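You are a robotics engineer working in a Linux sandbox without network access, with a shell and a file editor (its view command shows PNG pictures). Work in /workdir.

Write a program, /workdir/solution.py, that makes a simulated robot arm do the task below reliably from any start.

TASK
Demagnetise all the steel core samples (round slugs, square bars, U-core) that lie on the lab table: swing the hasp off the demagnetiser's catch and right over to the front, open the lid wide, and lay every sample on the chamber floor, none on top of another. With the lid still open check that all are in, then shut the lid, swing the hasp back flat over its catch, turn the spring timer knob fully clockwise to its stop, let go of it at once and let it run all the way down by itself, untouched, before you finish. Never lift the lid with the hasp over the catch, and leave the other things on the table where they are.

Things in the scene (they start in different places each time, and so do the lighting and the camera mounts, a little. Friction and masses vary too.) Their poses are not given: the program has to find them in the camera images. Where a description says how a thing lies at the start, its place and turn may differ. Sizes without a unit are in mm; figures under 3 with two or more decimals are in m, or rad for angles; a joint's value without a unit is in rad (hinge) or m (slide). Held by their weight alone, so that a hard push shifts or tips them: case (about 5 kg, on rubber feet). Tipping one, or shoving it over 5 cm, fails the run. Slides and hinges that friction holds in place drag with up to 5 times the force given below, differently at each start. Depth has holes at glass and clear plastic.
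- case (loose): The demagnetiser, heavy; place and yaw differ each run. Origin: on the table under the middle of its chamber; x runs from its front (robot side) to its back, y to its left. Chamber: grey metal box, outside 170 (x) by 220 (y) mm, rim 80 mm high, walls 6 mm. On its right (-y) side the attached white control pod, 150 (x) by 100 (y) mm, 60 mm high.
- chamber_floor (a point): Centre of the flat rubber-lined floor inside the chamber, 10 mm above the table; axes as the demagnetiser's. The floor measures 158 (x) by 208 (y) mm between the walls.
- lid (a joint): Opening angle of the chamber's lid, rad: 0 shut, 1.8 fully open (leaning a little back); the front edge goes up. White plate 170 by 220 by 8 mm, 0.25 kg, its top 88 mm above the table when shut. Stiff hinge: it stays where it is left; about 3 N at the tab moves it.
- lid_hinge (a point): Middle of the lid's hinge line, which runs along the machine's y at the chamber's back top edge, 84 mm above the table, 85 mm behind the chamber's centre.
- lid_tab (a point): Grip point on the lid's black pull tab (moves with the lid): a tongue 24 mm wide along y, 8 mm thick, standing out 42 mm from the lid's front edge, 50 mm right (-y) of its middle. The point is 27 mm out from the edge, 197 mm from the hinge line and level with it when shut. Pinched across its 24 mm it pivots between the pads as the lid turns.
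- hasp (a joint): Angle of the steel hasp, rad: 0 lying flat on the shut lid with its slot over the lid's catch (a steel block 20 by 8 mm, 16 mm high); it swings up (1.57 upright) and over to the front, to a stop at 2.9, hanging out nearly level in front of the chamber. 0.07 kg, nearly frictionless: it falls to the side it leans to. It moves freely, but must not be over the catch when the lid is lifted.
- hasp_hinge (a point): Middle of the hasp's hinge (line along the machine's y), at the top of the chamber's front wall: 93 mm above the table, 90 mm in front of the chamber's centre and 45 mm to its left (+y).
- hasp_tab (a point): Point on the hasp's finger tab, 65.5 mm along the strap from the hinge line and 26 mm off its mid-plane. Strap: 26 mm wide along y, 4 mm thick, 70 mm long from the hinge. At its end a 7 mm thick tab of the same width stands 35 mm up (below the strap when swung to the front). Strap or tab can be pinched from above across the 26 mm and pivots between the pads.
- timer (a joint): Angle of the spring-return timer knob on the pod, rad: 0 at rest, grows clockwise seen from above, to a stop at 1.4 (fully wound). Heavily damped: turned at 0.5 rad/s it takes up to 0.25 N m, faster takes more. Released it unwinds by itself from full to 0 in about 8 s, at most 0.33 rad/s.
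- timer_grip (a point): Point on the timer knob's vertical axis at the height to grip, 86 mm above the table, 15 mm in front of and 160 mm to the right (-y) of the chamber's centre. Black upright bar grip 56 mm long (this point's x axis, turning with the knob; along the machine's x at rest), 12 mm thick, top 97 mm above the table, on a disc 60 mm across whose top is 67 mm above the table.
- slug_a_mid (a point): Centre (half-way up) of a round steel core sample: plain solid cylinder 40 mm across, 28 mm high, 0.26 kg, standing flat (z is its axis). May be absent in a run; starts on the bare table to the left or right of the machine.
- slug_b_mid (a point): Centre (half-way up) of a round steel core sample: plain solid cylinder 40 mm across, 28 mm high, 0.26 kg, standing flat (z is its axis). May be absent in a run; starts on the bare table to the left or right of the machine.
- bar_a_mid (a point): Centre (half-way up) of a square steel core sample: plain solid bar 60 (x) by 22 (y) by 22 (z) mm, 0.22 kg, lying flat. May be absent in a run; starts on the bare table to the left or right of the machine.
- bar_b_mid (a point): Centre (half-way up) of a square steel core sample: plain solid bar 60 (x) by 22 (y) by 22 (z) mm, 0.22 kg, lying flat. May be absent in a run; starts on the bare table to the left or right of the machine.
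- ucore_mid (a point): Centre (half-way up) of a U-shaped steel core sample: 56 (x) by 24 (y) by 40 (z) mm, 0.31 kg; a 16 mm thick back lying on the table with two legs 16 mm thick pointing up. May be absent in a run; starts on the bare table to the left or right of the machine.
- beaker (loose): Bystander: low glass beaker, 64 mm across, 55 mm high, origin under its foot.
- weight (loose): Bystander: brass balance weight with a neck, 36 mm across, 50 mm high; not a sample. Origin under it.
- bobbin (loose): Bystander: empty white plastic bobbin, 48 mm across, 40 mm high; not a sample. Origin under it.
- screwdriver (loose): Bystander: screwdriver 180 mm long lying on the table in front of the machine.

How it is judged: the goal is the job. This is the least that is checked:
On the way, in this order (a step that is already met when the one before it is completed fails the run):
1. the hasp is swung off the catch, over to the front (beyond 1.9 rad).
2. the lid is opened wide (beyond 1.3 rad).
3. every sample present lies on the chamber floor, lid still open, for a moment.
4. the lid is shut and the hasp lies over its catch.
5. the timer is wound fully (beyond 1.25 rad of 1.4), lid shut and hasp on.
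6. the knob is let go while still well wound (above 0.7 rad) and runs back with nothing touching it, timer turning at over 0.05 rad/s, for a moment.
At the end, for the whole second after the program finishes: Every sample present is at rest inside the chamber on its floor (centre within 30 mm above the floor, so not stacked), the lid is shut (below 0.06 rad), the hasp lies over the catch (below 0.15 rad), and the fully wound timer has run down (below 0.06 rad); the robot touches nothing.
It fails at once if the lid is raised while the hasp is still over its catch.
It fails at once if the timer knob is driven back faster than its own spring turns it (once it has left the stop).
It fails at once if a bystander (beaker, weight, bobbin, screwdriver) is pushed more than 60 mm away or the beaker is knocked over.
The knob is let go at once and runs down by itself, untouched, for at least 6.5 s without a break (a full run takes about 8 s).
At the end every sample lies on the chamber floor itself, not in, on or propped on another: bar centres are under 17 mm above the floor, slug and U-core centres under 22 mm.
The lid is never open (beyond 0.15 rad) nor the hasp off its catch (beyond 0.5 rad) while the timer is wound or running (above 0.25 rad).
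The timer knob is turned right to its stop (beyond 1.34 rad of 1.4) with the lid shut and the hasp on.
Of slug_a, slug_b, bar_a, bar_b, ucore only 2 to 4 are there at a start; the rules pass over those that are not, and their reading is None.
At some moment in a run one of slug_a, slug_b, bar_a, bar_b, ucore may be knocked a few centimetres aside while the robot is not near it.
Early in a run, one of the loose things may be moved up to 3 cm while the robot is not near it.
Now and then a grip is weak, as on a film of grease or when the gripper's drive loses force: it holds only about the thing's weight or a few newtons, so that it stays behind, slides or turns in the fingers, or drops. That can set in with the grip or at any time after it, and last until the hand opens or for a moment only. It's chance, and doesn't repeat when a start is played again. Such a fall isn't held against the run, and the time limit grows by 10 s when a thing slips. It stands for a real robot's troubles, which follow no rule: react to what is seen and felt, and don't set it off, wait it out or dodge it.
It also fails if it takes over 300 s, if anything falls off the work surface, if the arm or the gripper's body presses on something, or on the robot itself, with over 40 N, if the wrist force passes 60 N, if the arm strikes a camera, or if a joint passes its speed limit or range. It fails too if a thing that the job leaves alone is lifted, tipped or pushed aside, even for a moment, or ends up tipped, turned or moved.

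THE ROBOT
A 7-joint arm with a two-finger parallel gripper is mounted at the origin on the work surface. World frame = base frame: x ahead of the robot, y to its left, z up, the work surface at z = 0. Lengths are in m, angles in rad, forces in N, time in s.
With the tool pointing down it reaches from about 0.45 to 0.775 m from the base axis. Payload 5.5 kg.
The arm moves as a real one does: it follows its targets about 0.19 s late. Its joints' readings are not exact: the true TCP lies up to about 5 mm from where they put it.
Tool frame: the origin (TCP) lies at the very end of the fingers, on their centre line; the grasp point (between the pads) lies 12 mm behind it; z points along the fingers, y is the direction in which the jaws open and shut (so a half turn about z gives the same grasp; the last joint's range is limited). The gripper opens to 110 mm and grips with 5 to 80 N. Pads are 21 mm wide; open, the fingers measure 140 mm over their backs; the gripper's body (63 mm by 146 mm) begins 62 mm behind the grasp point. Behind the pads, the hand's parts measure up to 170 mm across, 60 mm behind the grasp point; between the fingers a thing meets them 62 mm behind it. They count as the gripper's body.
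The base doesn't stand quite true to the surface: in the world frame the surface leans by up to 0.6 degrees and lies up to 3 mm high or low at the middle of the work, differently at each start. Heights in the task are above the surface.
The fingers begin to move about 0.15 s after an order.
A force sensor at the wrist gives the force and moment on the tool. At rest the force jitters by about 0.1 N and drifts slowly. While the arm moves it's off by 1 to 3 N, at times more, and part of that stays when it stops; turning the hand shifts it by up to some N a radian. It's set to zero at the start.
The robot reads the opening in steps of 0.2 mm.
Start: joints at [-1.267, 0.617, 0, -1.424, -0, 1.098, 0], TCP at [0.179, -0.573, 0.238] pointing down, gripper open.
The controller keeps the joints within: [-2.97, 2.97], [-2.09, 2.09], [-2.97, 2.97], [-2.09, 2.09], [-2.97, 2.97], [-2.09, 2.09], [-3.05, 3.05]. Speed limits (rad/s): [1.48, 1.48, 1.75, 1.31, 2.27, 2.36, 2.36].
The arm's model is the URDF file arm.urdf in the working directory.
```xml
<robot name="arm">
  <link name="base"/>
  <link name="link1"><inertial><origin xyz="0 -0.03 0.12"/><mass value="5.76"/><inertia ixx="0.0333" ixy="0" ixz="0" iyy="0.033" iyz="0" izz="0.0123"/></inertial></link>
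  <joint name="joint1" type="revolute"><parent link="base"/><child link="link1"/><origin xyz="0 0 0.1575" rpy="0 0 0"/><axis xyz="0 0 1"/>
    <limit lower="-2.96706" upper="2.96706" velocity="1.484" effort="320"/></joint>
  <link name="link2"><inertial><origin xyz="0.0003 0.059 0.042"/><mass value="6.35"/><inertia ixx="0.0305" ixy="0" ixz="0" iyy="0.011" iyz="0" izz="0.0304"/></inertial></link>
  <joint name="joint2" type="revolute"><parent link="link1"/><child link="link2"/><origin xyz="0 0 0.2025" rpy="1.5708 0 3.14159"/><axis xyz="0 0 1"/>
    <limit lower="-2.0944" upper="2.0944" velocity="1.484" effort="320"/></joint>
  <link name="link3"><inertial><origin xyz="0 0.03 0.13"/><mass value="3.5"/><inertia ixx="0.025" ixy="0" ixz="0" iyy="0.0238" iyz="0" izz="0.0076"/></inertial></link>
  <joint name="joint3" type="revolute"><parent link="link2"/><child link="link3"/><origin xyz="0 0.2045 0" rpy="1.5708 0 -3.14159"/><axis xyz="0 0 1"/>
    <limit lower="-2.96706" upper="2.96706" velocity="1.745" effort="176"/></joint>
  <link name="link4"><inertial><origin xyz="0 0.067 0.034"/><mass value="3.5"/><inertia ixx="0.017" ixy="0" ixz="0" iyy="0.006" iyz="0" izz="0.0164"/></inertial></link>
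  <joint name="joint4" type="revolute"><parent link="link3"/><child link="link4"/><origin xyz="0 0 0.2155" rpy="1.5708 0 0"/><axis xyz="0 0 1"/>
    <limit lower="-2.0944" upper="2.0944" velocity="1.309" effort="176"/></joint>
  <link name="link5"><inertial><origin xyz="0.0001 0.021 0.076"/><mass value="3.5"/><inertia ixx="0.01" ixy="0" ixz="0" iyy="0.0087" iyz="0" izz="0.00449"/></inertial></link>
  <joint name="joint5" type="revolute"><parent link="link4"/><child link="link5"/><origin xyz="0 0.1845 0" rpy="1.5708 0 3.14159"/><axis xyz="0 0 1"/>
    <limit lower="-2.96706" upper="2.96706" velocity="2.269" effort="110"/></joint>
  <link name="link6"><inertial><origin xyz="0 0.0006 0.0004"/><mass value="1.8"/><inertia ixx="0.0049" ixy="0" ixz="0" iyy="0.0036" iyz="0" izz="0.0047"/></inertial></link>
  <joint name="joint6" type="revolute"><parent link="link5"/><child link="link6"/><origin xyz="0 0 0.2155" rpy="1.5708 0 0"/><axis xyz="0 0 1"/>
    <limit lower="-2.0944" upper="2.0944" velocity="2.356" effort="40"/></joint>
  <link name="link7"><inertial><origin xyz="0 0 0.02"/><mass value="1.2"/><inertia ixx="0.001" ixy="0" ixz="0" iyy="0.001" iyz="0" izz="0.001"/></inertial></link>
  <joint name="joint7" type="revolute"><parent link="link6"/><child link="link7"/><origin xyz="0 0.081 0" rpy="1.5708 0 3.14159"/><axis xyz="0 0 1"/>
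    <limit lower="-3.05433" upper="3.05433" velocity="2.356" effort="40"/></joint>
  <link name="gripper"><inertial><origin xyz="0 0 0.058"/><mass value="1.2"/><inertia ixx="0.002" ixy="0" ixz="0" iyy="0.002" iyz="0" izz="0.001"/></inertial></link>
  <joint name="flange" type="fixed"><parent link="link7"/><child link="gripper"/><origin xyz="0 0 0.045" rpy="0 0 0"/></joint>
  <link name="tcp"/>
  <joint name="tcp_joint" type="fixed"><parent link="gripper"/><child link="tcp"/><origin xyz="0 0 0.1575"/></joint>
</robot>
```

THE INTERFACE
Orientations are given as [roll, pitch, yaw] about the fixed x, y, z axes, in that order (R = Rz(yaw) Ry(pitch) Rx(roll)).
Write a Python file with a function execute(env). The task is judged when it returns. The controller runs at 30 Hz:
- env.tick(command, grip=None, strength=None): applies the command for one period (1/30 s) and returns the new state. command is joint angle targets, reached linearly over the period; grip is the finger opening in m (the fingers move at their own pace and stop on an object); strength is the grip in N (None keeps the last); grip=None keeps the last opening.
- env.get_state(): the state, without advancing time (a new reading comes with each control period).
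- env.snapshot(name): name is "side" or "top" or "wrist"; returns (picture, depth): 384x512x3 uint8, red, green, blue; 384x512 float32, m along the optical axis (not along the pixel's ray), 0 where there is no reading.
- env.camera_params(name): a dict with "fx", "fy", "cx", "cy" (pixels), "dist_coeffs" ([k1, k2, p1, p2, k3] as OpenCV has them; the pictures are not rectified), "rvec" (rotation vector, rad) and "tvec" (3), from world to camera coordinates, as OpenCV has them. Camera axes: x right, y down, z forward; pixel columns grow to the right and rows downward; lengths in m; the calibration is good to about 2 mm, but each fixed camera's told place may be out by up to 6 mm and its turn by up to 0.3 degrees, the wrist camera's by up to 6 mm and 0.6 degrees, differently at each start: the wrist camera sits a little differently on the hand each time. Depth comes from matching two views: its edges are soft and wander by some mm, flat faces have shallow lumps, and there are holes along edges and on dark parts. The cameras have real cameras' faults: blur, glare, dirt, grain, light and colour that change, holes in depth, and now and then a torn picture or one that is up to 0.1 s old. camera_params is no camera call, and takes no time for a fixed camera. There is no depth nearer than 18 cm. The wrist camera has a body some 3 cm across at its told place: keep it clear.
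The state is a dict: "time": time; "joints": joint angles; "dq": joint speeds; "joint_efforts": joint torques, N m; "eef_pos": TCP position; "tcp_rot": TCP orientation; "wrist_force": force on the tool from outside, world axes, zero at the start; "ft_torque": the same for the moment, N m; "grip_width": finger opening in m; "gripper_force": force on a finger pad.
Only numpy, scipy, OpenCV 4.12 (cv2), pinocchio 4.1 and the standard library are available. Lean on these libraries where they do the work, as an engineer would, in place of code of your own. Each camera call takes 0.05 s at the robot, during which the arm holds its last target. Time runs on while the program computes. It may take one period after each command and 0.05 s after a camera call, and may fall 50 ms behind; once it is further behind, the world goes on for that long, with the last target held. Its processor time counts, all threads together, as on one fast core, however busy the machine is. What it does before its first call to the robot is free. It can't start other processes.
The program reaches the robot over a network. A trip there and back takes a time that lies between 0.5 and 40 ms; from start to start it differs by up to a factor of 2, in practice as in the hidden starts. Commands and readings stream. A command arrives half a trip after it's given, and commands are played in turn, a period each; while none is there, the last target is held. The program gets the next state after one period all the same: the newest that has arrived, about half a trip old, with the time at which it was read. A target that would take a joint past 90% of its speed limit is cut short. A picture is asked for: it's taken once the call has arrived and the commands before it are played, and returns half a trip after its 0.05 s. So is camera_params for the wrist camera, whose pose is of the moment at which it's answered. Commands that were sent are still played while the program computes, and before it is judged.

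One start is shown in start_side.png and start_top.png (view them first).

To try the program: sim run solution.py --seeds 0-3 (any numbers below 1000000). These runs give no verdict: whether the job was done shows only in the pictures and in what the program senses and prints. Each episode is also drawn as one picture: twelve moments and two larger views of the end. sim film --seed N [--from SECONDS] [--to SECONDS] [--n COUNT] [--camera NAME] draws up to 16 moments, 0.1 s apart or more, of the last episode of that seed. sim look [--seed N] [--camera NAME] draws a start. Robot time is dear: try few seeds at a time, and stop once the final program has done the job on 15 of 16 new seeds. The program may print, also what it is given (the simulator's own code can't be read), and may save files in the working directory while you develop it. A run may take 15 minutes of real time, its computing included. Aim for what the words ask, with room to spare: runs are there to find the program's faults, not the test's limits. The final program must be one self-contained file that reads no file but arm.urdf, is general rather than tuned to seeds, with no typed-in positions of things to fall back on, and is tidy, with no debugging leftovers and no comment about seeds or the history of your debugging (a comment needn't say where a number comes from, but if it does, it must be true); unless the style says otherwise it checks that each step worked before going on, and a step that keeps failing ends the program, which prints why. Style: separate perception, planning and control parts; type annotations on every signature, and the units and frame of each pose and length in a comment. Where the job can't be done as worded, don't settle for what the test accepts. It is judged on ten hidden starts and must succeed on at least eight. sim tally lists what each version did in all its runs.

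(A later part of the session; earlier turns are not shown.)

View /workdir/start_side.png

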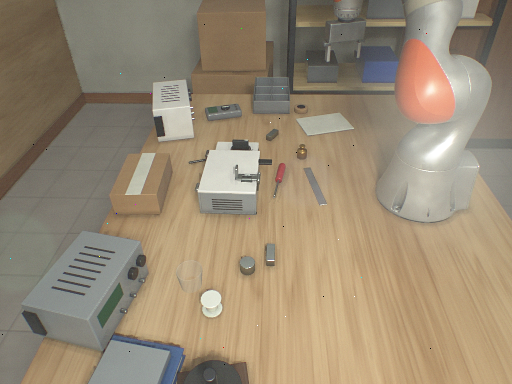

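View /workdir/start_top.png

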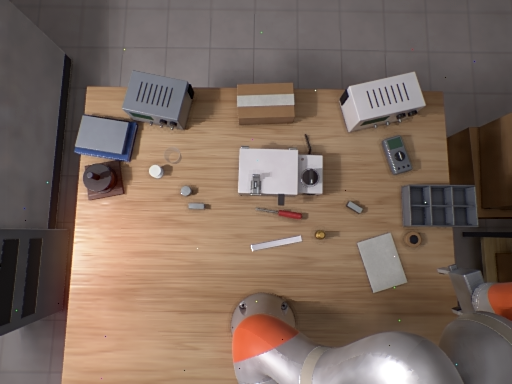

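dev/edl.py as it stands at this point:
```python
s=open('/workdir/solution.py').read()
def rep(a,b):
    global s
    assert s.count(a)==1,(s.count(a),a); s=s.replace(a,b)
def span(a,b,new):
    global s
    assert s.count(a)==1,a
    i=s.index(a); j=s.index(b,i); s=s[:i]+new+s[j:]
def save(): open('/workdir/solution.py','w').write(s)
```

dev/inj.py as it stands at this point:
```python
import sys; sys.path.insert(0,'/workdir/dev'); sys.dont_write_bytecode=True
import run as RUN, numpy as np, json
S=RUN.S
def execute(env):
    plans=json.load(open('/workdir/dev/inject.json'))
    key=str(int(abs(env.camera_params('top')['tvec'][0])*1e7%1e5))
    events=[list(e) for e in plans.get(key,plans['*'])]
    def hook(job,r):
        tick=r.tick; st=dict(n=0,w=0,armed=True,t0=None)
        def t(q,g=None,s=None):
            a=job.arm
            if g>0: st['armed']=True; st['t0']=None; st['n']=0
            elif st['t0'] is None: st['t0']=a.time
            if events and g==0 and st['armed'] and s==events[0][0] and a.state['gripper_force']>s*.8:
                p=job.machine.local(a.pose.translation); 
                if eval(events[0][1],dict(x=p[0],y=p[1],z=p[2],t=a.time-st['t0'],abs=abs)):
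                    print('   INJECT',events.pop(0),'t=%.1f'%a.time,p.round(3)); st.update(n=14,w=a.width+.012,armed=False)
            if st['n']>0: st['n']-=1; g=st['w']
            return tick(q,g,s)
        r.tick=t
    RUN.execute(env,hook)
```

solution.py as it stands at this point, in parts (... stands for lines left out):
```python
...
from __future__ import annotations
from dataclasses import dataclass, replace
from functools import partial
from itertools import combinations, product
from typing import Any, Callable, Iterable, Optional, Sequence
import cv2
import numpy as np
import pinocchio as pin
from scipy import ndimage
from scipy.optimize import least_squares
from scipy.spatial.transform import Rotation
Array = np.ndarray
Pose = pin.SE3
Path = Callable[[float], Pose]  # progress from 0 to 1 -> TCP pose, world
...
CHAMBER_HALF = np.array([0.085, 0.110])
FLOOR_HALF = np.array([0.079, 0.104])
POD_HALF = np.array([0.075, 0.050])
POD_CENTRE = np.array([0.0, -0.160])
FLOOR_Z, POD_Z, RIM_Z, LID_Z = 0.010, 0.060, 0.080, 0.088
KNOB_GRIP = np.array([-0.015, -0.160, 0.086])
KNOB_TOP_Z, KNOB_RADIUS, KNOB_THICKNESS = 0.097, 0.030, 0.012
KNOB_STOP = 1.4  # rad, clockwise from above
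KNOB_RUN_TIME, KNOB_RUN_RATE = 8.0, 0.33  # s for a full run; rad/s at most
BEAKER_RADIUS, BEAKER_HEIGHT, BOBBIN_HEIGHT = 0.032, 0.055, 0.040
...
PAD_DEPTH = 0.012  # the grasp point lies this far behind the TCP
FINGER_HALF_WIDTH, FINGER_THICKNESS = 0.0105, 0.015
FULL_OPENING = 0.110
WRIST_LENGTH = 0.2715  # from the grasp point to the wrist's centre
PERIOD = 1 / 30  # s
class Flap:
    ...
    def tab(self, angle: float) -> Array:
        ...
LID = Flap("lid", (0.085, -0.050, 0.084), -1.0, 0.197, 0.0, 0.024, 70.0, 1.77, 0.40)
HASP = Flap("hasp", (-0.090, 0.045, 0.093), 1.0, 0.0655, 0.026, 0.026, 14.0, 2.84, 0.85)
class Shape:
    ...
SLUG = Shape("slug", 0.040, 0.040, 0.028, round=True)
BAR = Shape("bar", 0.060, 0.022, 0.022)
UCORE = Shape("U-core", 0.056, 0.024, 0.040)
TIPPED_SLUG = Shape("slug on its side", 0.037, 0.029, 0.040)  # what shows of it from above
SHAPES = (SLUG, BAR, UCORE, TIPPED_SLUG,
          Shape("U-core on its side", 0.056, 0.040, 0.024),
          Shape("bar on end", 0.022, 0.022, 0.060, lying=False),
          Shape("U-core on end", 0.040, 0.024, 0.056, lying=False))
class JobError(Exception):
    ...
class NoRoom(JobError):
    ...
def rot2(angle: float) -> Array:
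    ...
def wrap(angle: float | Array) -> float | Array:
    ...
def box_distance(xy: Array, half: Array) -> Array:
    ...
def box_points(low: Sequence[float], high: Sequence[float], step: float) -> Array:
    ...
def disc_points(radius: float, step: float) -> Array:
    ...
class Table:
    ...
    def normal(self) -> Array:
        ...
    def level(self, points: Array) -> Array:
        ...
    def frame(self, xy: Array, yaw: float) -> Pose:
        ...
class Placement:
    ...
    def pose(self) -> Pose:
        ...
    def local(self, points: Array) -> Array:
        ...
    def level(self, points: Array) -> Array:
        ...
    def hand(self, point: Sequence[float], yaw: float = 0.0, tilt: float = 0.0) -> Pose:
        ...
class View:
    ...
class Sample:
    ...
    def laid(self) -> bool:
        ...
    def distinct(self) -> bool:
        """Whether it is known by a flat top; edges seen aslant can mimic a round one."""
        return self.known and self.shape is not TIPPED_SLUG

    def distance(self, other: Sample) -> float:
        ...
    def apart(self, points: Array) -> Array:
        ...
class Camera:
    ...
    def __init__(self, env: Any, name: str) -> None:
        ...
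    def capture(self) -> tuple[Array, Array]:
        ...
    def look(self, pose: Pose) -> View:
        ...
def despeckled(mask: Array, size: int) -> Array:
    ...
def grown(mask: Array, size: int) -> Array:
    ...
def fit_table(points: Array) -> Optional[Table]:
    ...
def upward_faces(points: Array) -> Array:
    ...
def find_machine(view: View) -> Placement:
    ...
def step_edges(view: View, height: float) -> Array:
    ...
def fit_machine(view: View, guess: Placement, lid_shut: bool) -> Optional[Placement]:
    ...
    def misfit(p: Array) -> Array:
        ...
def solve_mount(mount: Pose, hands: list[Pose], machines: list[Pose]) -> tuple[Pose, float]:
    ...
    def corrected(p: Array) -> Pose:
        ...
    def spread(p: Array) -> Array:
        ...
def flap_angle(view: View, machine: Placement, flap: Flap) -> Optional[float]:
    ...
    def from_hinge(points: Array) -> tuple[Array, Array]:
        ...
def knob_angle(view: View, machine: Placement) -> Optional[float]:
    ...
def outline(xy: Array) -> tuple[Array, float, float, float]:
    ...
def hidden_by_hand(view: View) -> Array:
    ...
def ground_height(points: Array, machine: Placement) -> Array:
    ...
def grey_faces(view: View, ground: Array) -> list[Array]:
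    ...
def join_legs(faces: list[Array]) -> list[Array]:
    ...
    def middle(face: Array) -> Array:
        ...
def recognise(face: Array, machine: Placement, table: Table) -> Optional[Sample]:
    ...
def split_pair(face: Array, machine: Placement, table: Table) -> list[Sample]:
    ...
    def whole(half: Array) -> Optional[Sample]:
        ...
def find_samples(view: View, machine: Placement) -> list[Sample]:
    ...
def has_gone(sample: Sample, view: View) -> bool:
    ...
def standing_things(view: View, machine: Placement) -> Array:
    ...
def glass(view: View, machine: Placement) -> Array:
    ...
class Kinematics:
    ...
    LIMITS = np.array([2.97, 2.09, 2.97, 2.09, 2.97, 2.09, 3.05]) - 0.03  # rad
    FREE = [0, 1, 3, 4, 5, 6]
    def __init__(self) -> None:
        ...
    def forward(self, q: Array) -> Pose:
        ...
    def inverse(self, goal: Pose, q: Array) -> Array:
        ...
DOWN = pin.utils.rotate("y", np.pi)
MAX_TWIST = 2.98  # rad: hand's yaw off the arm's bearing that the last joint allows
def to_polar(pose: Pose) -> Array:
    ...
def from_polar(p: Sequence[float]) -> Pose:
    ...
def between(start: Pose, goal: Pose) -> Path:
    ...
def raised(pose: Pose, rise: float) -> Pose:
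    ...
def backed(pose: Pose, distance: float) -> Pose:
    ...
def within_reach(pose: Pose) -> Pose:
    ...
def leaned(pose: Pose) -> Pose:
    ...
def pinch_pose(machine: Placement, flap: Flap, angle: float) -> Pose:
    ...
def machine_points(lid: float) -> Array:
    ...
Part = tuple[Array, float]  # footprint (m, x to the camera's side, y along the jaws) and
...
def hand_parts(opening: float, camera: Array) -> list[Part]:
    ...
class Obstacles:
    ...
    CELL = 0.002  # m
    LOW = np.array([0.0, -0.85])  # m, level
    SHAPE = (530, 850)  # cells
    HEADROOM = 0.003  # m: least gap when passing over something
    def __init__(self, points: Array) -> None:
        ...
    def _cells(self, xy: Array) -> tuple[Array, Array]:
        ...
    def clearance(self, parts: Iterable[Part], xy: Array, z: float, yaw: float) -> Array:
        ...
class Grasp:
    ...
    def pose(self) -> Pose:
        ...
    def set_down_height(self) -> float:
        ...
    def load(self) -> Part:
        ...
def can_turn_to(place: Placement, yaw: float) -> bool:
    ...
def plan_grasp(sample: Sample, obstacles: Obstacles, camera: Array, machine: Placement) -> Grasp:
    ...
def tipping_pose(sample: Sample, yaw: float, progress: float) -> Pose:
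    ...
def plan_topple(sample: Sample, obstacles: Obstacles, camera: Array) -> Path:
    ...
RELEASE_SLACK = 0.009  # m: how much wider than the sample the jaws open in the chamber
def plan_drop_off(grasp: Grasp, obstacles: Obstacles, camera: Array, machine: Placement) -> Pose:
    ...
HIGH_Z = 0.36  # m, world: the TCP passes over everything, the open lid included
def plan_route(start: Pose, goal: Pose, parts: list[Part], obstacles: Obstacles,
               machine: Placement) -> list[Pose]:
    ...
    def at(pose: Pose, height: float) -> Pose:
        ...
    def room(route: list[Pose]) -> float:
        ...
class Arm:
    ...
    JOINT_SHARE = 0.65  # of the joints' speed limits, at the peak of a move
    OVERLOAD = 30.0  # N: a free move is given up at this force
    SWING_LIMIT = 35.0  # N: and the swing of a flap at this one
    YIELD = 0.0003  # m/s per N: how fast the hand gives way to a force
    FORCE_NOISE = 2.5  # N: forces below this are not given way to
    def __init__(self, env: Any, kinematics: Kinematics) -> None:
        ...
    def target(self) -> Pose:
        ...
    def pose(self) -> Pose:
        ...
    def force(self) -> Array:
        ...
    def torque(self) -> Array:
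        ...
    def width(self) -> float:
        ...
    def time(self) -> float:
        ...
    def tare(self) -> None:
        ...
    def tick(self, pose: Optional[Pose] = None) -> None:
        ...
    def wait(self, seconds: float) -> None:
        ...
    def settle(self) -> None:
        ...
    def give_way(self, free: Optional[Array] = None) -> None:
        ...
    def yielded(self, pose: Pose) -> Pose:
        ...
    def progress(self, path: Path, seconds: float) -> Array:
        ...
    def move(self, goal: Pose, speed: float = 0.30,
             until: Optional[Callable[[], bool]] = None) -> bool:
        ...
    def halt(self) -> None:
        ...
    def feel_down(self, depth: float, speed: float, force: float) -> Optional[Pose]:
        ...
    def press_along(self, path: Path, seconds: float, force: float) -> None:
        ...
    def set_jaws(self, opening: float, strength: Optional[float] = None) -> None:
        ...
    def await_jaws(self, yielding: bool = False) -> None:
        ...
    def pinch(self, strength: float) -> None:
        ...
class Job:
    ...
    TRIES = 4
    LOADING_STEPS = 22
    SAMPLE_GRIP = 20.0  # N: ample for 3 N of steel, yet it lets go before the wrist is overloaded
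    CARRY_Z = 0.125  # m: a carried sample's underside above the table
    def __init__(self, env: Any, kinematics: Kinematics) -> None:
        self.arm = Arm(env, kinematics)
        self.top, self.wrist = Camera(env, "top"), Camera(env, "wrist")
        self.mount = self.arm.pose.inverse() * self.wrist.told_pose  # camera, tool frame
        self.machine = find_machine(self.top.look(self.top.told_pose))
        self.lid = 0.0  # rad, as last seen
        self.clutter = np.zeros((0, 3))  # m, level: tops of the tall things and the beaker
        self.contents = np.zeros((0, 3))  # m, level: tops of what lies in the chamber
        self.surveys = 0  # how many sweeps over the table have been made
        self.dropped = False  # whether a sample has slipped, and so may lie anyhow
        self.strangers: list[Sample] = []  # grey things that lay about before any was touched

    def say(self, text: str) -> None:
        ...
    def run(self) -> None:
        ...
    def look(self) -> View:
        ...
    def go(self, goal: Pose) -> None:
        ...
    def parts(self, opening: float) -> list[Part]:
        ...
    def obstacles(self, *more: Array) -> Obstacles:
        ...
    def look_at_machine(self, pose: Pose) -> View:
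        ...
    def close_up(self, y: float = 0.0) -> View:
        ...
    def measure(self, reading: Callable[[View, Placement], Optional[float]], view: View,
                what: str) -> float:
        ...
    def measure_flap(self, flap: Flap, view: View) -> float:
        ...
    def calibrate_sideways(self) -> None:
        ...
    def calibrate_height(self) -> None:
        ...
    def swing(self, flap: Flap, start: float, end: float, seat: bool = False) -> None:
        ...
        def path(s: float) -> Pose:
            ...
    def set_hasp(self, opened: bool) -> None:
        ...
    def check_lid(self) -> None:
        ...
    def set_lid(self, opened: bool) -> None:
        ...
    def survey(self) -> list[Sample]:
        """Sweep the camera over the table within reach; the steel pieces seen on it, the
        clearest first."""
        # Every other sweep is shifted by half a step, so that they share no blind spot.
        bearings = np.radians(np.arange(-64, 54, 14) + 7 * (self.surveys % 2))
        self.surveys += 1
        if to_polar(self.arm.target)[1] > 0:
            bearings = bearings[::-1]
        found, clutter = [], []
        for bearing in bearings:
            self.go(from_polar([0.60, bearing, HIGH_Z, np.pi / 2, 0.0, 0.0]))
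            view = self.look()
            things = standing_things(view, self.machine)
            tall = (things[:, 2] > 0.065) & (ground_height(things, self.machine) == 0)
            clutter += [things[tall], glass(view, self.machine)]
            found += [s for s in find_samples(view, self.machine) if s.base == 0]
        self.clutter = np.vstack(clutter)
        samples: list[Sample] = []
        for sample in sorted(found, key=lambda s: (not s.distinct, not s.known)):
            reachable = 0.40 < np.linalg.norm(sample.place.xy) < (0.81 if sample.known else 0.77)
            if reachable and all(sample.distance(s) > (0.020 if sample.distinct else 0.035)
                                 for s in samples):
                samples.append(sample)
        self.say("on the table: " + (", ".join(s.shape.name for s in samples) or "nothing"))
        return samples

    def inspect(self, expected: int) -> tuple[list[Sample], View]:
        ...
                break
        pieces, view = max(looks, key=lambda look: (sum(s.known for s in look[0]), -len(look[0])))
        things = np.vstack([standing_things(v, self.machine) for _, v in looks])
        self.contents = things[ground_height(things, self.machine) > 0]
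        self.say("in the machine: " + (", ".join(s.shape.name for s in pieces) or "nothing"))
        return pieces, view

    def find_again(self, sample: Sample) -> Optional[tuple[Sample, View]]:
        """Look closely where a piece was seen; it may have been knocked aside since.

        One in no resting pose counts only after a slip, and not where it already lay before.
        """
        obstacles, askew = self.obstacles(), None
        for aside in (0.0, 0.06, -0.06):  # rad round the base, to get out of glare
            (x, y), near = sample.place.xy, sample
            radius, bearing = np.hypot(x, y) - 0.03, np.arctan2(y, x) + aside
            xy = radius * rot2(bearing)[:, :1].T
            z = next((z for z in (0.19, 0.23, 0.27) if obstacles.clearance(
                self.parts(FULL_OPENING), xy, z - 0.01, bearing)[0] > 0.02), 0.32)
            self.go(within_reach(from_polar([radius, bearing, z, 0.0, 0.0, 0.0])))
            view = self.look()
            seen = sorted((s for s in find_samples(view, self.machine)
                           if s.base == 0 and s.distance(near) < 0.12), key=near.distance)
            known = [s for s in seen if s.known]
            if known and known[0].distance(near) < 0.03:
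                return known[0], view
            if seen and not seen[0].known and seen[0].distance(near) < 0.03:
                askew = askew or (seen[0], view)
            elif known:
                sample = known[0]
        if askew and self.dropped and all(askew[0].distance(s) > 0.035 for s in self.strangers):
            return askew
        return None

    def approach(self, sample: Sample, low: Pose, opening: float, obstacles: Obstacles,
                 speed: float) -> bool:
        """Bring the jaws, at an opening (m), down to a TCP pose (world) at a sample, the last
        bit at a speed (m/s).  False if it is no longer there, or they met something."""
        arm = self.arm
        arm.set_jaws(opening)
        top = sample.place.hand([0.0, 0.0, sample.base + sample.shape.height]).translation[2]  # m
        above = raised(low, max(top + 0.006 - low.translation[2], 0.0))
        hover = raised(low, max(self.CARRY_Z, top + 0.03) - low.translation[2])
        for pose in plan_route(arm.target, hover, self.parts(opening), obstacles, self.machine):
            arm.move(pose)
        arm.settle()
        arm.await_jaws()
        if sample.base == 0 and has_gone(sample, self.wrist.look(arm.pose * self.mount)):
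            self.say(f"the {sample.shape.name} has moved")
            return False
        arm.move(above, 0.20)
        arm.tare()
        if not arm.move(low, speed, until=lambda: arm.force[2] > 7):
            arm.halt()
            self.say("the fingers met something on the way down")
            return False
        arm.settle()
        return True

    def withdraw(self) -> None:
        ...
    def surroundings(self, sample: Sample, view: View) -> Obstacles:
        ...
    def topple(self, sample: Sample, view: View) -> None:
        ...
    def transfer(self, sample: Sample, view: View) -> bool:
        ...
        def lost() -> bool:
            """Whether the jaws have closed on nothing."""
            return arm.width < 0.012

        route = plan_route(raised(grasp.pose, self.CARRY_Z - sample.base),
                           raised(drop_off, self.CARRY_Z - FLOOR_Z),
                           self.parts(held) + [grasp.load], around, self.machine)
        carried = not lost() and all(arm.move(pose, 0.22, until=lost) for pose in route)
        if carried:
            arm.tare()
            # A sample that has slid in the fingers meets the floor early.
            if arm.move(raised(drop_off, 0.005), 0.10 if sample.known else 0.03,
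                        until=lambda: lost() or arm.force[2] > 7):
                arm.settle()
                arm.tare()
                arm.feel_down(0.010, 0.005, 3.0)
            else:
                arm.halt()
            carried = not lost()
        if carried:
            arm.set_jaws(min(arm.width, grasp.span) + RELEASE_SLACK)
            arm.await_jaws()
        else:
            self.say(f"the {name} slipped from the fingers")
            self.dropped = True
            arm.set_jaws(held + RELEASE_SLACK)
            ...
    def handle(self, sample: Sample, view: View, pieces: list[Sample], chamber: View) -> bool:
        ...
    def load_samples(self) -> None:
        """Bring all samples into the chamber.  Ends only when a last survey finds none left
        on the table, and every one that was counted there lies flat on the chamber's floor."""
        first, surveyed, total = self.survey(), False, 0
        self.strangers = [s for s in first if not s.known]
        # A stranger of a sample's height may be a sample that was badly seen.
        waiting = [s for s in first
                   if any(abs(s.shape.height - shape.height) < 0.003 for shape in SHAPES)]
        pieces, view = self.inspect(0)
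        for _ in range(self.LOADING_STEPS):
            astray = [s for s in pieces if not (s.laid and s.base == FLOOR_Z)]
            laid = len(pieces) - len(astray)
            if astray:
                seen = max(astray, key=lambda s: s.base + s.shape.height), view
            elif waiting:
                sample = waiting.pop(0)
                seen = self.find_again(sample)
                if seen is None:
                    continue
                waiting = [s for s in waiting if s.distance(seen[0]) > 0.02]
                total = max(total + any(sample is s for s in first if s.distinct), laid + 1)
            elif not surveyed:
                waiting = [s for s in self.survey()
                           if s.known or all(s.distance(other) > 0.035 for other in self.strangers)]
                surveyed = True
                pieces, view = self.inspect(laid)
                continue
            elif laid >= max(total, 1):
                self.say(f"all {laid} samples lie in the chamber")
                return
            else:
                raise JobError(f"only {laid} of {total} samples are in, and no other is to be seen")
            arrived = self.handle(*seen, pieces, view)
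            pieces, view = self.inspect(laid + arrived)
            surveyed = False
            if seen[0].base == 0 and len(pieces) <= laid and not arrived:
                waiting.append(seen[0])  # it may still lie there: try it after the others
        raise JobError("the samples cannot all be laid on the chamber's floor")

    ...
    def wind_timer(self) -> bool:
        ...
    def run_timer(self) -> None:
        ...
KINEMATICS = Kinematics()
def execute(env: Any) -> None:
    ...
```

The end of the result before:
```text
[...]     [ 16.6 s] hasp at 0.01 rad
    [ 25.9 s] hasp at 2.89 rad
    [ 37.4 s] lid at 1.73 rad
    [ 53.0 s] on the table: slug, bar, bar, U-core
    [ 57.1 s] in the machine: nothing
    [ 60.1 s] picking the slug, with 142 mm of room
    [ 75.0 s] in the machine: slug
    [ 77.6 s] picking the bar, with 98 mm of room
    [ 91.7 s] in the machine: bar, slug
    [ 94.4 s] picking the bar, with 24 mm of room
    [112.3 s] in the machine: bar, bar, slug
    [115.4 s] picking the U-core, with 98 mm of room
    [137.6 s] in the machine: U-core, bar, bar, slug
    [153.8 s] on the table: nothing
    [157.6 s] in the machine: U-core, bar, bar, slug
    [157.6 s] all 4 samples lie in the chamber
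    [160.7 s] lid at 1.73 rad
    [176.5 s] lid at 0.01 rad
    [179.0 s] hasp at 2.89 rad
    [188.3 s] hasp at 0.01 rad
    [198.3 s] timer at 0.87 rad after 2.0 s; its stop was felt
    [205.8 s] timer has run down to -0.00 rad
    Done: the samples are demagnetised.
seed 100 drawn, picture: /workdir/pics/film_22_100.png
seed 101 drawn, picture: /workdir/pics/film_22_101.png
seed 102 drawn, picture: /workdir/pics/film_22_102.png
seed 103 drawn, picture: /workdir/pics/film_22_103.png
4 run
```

```bash
cd /workdir; cat > dev/chk.py <<'EOF'
import sys,subprocess,glob,cv2,numpy as np,os
rows=[]
for a in sys.argv[1:]:
    s,t=a.split(':')
    run=lambda c: subprocess.run(c,shell=True,capture_output=True,text=True).stdout.split()[-1]
    st=cv2.imread(run(f'sim look --seed {s} --camera top'))
    ch=cv2.imread(run(f'sim film --seed {s} --from {float(t)-.2} --to {t} --n 1 --camera wrist'))
    f=cv2.imread(max(glob.glob(f'pics/film_*_{s}.png'),key=os.path.getmtime))
    end=cv2.resize(f[675:,600:],(512,384)); w=cv2.resize(f[675:,:600],(400,300))
    z=lambda i: cv2.resize(i[75:275,90:450],(540,300),interpolation=cv2.INTER_CUBIC)
    ys,xs=np.where(ch.max(2)>0); ch=ch[:ys.max()+1,:xs.max()+1]
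    r=np.hstack([z(st),z(end),cv2.resize(ch,(400,300)),w]); cv2.putText(r,s,(5,290),0,.8,(0,0,255),2); rows.append(r)
cv2.imwrite('m.png',np.vstack(rows))
EOF
python3 dev/chk.py 100:136.7 101:156 102:109.7 103:157.4
```

View /workdir/m.png

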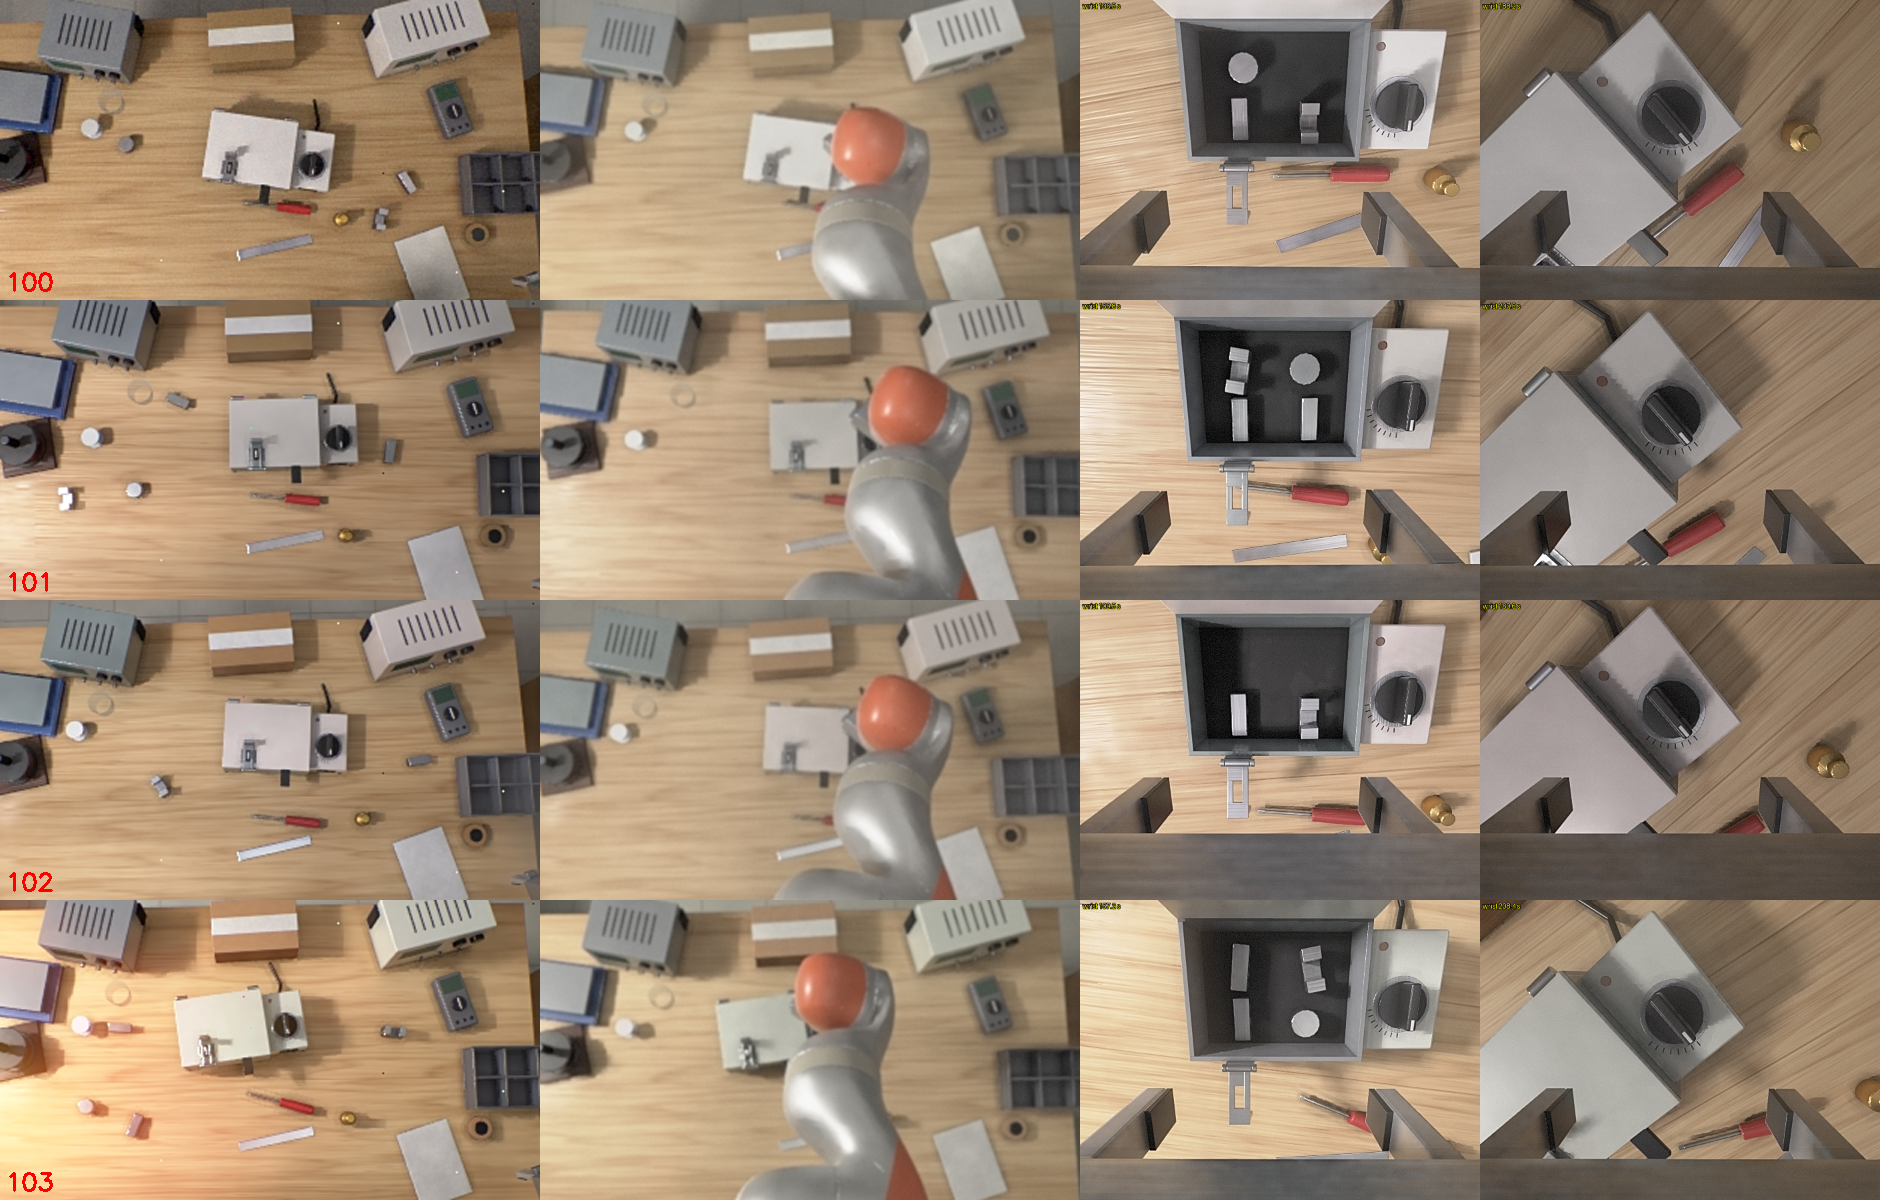

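```bash
cd /workdir; sim run solution.py --seeds 104-109 > dev/b2.txt; grep -vE "hasp at (0.0|-0.0|2.89|2.90)|in the machine|drawn|printed|lid at (1.7|0.0[01]|-0.0)|camera" dev/b2.txt
```

```text
seed 104: ran (197.57 s, 6.8 s of it while the program computed)
  peaks (forces smoothed over 0.04 s; joint_speed as a share of its limit): {'wrist_N': 30.89, 'joint_speed': 0.63}
    [ 53.5 s] on the table: slug, bar, U-core
    [ 59.9 s] picking the slug, with 53 mm of room
    [ 77.7 s] picking the bar, with 60 mm of room
    [ 84.0 s] the bar slipped from the fingers
    [ 90.6 s] picking the U-core, with 31 mm of room
    [107.8 s] picking the bar, with 60 mm of room
    [142.9 s] on the table: nothing
    [146.6 s] all 3 samples lie in the chamber
    [187.5 s] timer at 0.87 rad after 2.1 s; its stop was felt
    [195.0 s] timer has run down to 0.00 rad
    Done: the samples are demagnetised.
seed 105: ran (195.92 s, 6.35 s of it while the program computed)
  peaks (forces smoothed over 0.04 s; joint_speed as a share of its limit): {'wrist_N': 31.74, 'joint_speed': 0.63}
    [ 53.2 s] on the table: bar, slug, slug
    [ 59.3 s] picking the bar, with 76 mm of room
    [ 76.4 s] picking the slug, with 62 mm of room
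    [ 94.2 s] picking the slug, with 102 mm of room
    [100.0 s] the slug slipped from the fingers
    [106.2 s] picking the slug, with 104 mm of room
    [140.9 s] on the table: nothing
    [144.5 s] all 3 samples lie in the chamber
    [186.1 s] timer at 0.85 rad after 2.1 s; its stop was felt
    [193.4 s] timer has run down to -0.01 rad
    Done: the samples are demagnetised.
seed 106: ran (210.36 s, 6.54 s of it while the program computed)
  peaks (forces smoothed over 0.04 s; joint_speed as a share of its limit): {'wrist_N': 27.38, 'joint_speed': 0.63}
    [ 53.4 s] on the table: U-core, slug, bar, bar
    [ 59.9 s] picking the U-core, with 90 mm of room
    [ 79.4 s] picking the slug, with 52 mm of room
    [ 96.8 s] picking the bar, with 166 mm of room
    [119.0 s] picking the bar, with 23 mm of room
    [155.7 s] on the table: nothing
    [159.7 s] all 4 samples lie in the chamber
    [200.3 s] timer at 0.85 rad after 2.1 s; its stop was felt
    [207.8 s] timer has run down to 0.01 rad
    Done: the samples are demagnetised.
seed 107: ran (164.78 s, 5.42 s of it while the program computed)
  peaks (forces smoothed over 0.04 s; joint_speed as a share of its limit): {'wrist_N': 29.56, 'joint_speed': 0.63}
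    [ 53.6 s] on the table: bar, bar
    [ 59.6 s] picking the bar, with 48 mm of room
    [ 77.0 s] picking the bar, with 63 mm of room
    [109.5 s] on the table: nothing
    [113.2 s] all 2 samples lie in the chamber
    [154.7 s] timer at 0.85 rad after 2.1 s; its stop was felt
    [162.2 s] timer has run down to 0.00 rad
    Done: the samples are demagnetised.
seed 108: ran (220.17 s, 7.66 s of it while the program computed)
  peaks (forces smoothed over 0.04 s; joint_speed as a share of its limit): {'wrist_N': 30.65, 'joint_speed': 0.62}
    [ 53.5 s] on the table: slug, bar, bar, slug
    [ 60.2 s] picking the slug, with 32 mm of room
    [ 77.7 s] picking the bar, with 12 mm of room
    [ 93.7 s] picking the bar, with 80 mm of room
    [ 99.8 s] the bar slipped from the fingers
    [107.2 s] picking the slug, with 50 mm of room
    [129.5 s] picking the bar, with 82 mm of room
    [165.6 s] on the table: nothing
    [169.2 s] all 4 samples lie in the chamber
    [210.1 s] timer at 0.86 rad after 2.1 s; its stop was felt
    [217.6 s] timer has run down to 0.01 rad
    Done: the samples are demagnetised.
seed 109: ran (219.62 s, 6.63 s of it while the program computed)
  peaks (forces smoothed over 0.04 s; joint_speed as a share of its limit): {'wrist_N': 29.22, 'joint_speed': 0.63}
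    [ 52.8 s] on the table: bar, slug, U-core, slug
    [ 60.7 s] picking the bar, with 30 mm of room
    [ 78.4 s] picking the slug, with 82 mm of room
    [101.1 s] picking the U-core, with 111 mm of room
    [122.3 s] picking the slug, with 54 mm of room
    [157.3 s] on the table: piece lying askew
    [167.8 s] all 4 samples lie in the chamber
    [209.5 s] timer at 0.87 rad after 2.1 s; its stop was felt
    [217.1 s] timer has run down to 0.00 rad
    Done: the samples are demagnetised.
6 run
```

```bash
cd /workdir; sim film --seed 109 --from 161 --to 168 --n 8 --camera wrist; python3 dev/chk.py 104:146.4 105:144.3 106:159.5 107:113 108:169 109:160.9
```

View /workdir/m.png

```text
picture: /workdir/pics/part_7_109.png
```

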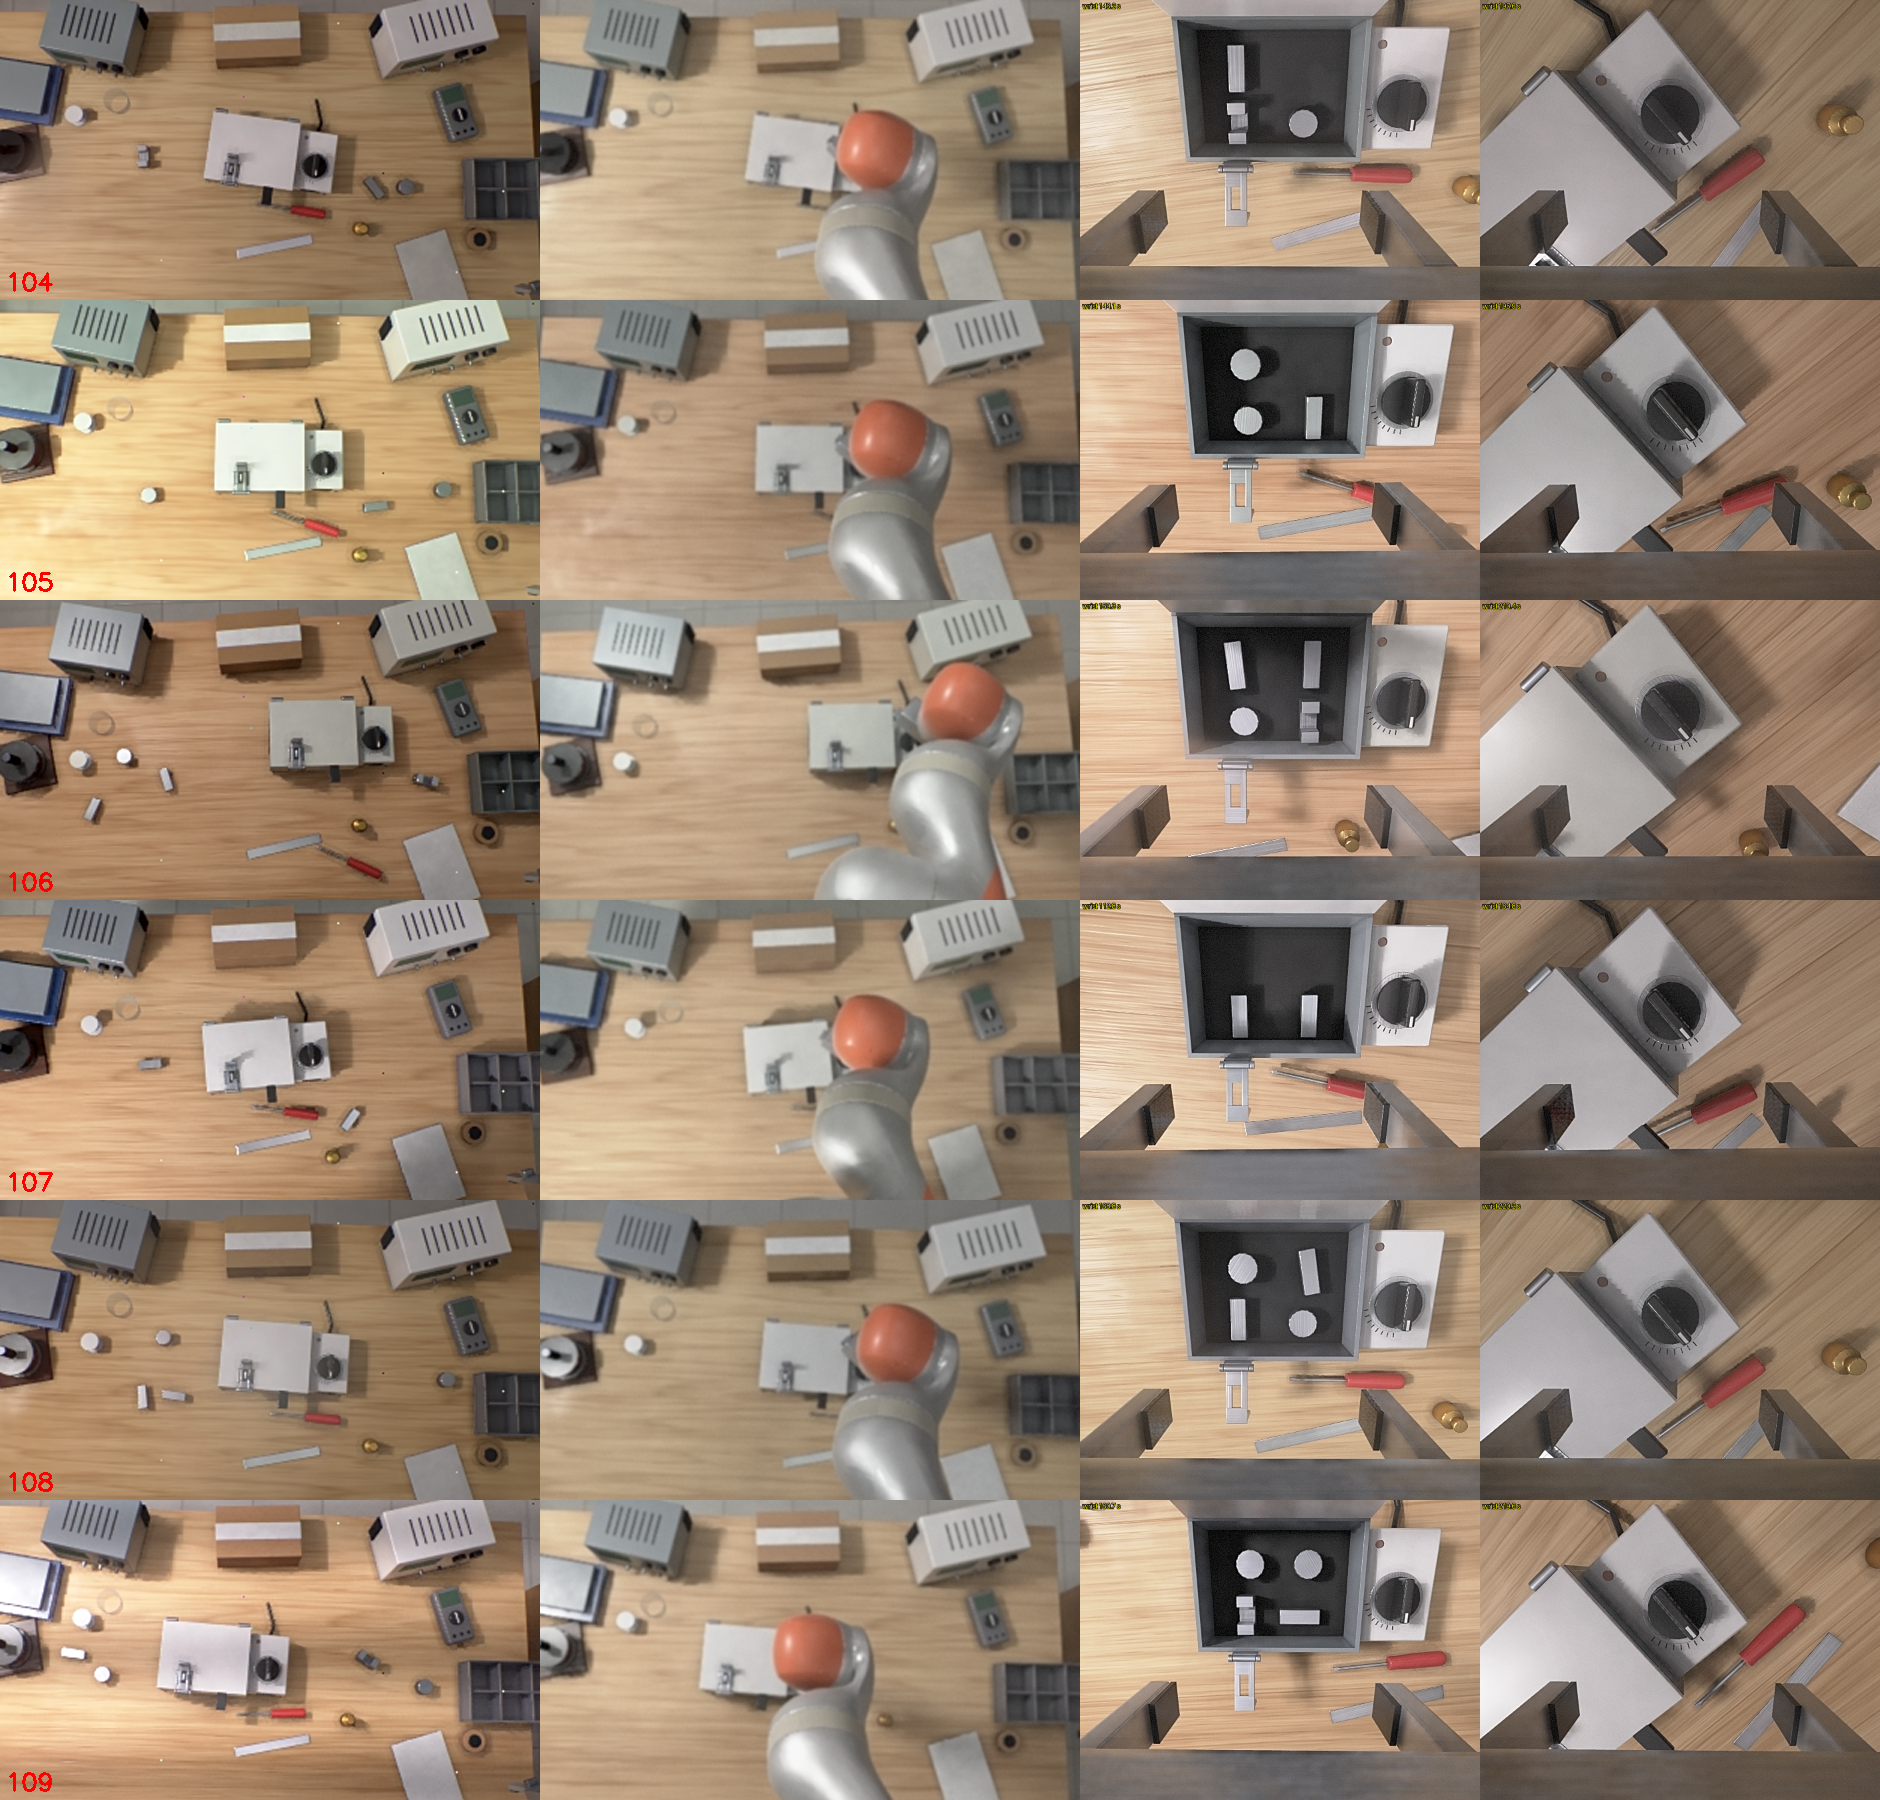

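View /workdir/pics/part_7_109.png

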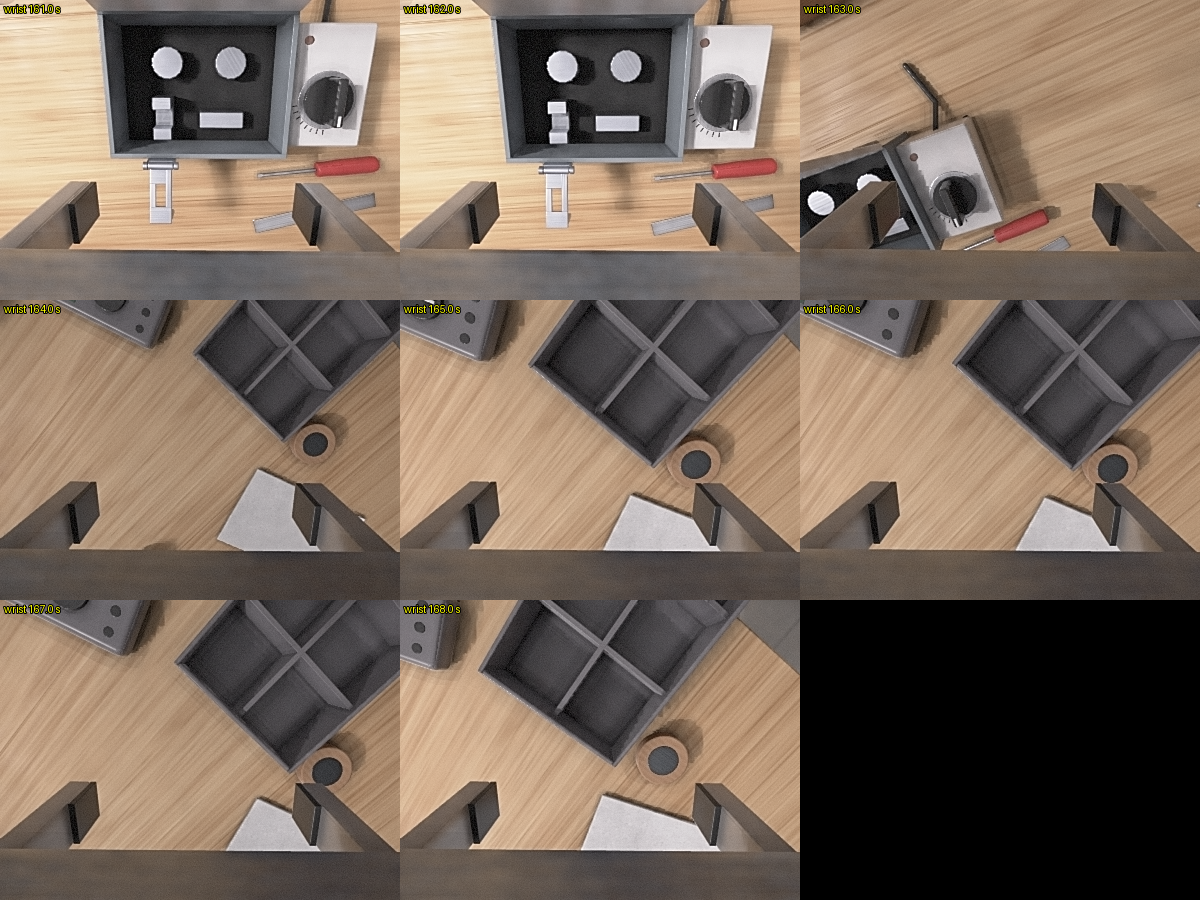

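```bash
cd /workdir; cat > dev/ed12.py <<'EOF'
from edl import *
rep('''        """Whether it is known by a flat top; edges seen aslant can mimic a round one."""
        return self.known and self.shape is not TIPPED_SLUG
''','''        """Whether it shows a broad flat top; other things' rims can mimic the other poses."""
        return self.laid and self.shape is not TIPPED_SLUG
''')
span('    def find_again(','    def approach(','''    def find_again(self, sample: Sample, missing: bool) -> Optional[tuple[Sample, View]]:
        """Look closely where a piece was seen; it may have been knocked aside since.

        One that is not distinct counts only while a sample is missing, and not where a
        stranger lay from the start.
        """
        obstacles, doubtful = self.obstacles(), None
        for aside in (0.0, 0.06, -0.06):  # rad round the base, to get out of glare
            x, y = sample.place.xy  # m, level
            radius, bearing = np.hypot(x, y) - 0.03, np.arctan2(y, x) + aside
            xy = radius * rot2(bearing)[:, :1].T
            z = next((z for z in (0.19, 0.23, 0.27) if obstacles.clearance(
                self.parts(FULL_OPENING), xy, z - 0.01, bearing)[0] > 0.02), 0.32)  # m, world
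            self.go(within_reach(from_polar([radius, bearing, z, 0.0, 0.0, 0.0])))
            view = self.look()
            seen = sorted((s for s in find_samples(view, self.machine)
                           if s.base == 0 and s.distance(sample) < 0.12), key=sample.distance)
            distinct = [s for s in seen if s.distinct]
            if distinct and distinct[0].distance(sample) < 0.03:
                return distinct[0], view
            if seen and seen[0].distance(sample) < 0.03:
                if doubtful is None or seen[0].known:
                    doubtful = seen[0], view
            elif distinct:
                sample = distinct[0]
        return doubtful if doubtful and missing and not self.is_stranger(doubtful[0]) else None

    def is_stranger(self, sample: Sample) -> bool:
        """Whether a doubtful piece is one that already lay there in the first survey."""
        return not sample.distinct and any(sample.distance(s) < 0.035 for s in self.strangers)

''')
rep("        self.dropped = False  # whether a sample has slipped, and so may lie anyhow\n","")
rep("            self.dropped = True\n","")
rep("[s for s in first if not s.known]","[s for s in first if not s.distinct]")
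rep("self.find_again(sample)","self.find_again(sample, missing=laid < total)")
rep('''                waiting = [s for s in self.survey()
                           if s.known or all(s.distance(other) > 0.035 for other in self.strangers)]
''','''                waiting = [s for s in self.survey() if not self.is_stranger(s)]
''')
rep("(0.81 if sample.known else 0.77)","(0.81 if sample.distinct else 0.77)")
save()
EOF
python3 dev/ed12.py; grep -n "dropped" solution.py; awk 'length>100{print FNR": "length}' solution.py
cat > dev/inject.json <<'EOF'
{"*":[[20,"y>0.2 and y<0.3 and z>0.1"],[20,"y<-0.23 and z>0.1"]]}
EOF
sim run dev/inj.py --seeds 6 | grep -v "^      File"
```

```text
seed 6: ran (205.19 s, 9.59 s of it while the program computed)
  peaks (forces smoothed over 0.04 s; joint_speed as a share of its limit): {'wrist_N': 30.34, 'joint_speed': 0.63}
  printed:
    machine [ 0.58  -0.095] -0.05
    [  8.7 s] camera mount corrected by 1.4 mm, views agree to 0.0 mm
    [ 15.8 s] camera height corrected by -5.4 mm
    [ 17.6 s] hasp at 0.00 rad
    [ 27.0 s] hasp at 2.89 rad
    [ 38.5 s] lid at 1.73 rad
    [ 54.6 s] on the table: bar, slug
        [('bar', 515, -376), ('slug', 477, 309)]
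    [ 58.3 s] in the machine: nothing
    [ 61.0 s] picking the bar, with 50 mm of room
    [ 75.2 s] in the machine: bar
    [ 78.3 s] picking the slug, with 181 mm of room
       INJECT [20, 'y>0.2 and y<0.3 and z>0.1'] t=85.8 [-0.071  0.295  0.136]
    [ 86.6 s] the slug slipped from the fingers
    [ 88.7 s] in the machine: bar
    [110.8 s] on the table: slug on its side
        [('slug ', 557, 151)]
    [114.2 s] in the machine: bar
    [119.2 s] picking the slug on its side, with 54 mm of room
    [133.6 s] in the machine: bar, slug on its side
    [150.0 s] on the table: nothing
        []
    [153.6 s] in the machine: bar, slug on its side
    [153.6 s] all 2 samples lie in the chamber
    [156.7 s] lid at 1.73 rad
    [172.6 s] lid at 0.00 rad
    [175.1 s] hasp at 2.90 rad
    [184.5 s] hasp at 0.00 rad
    [194.4 s] timer at 0.87 rad after 2.1 s; its stop was felt
    [202.0 s] timer has run down to -0.00 rad
    DONE
    dev/data/run_14428.pkl
seed 6 drawn, picture: /workdir/pics/film_29_6.png
1 run
```

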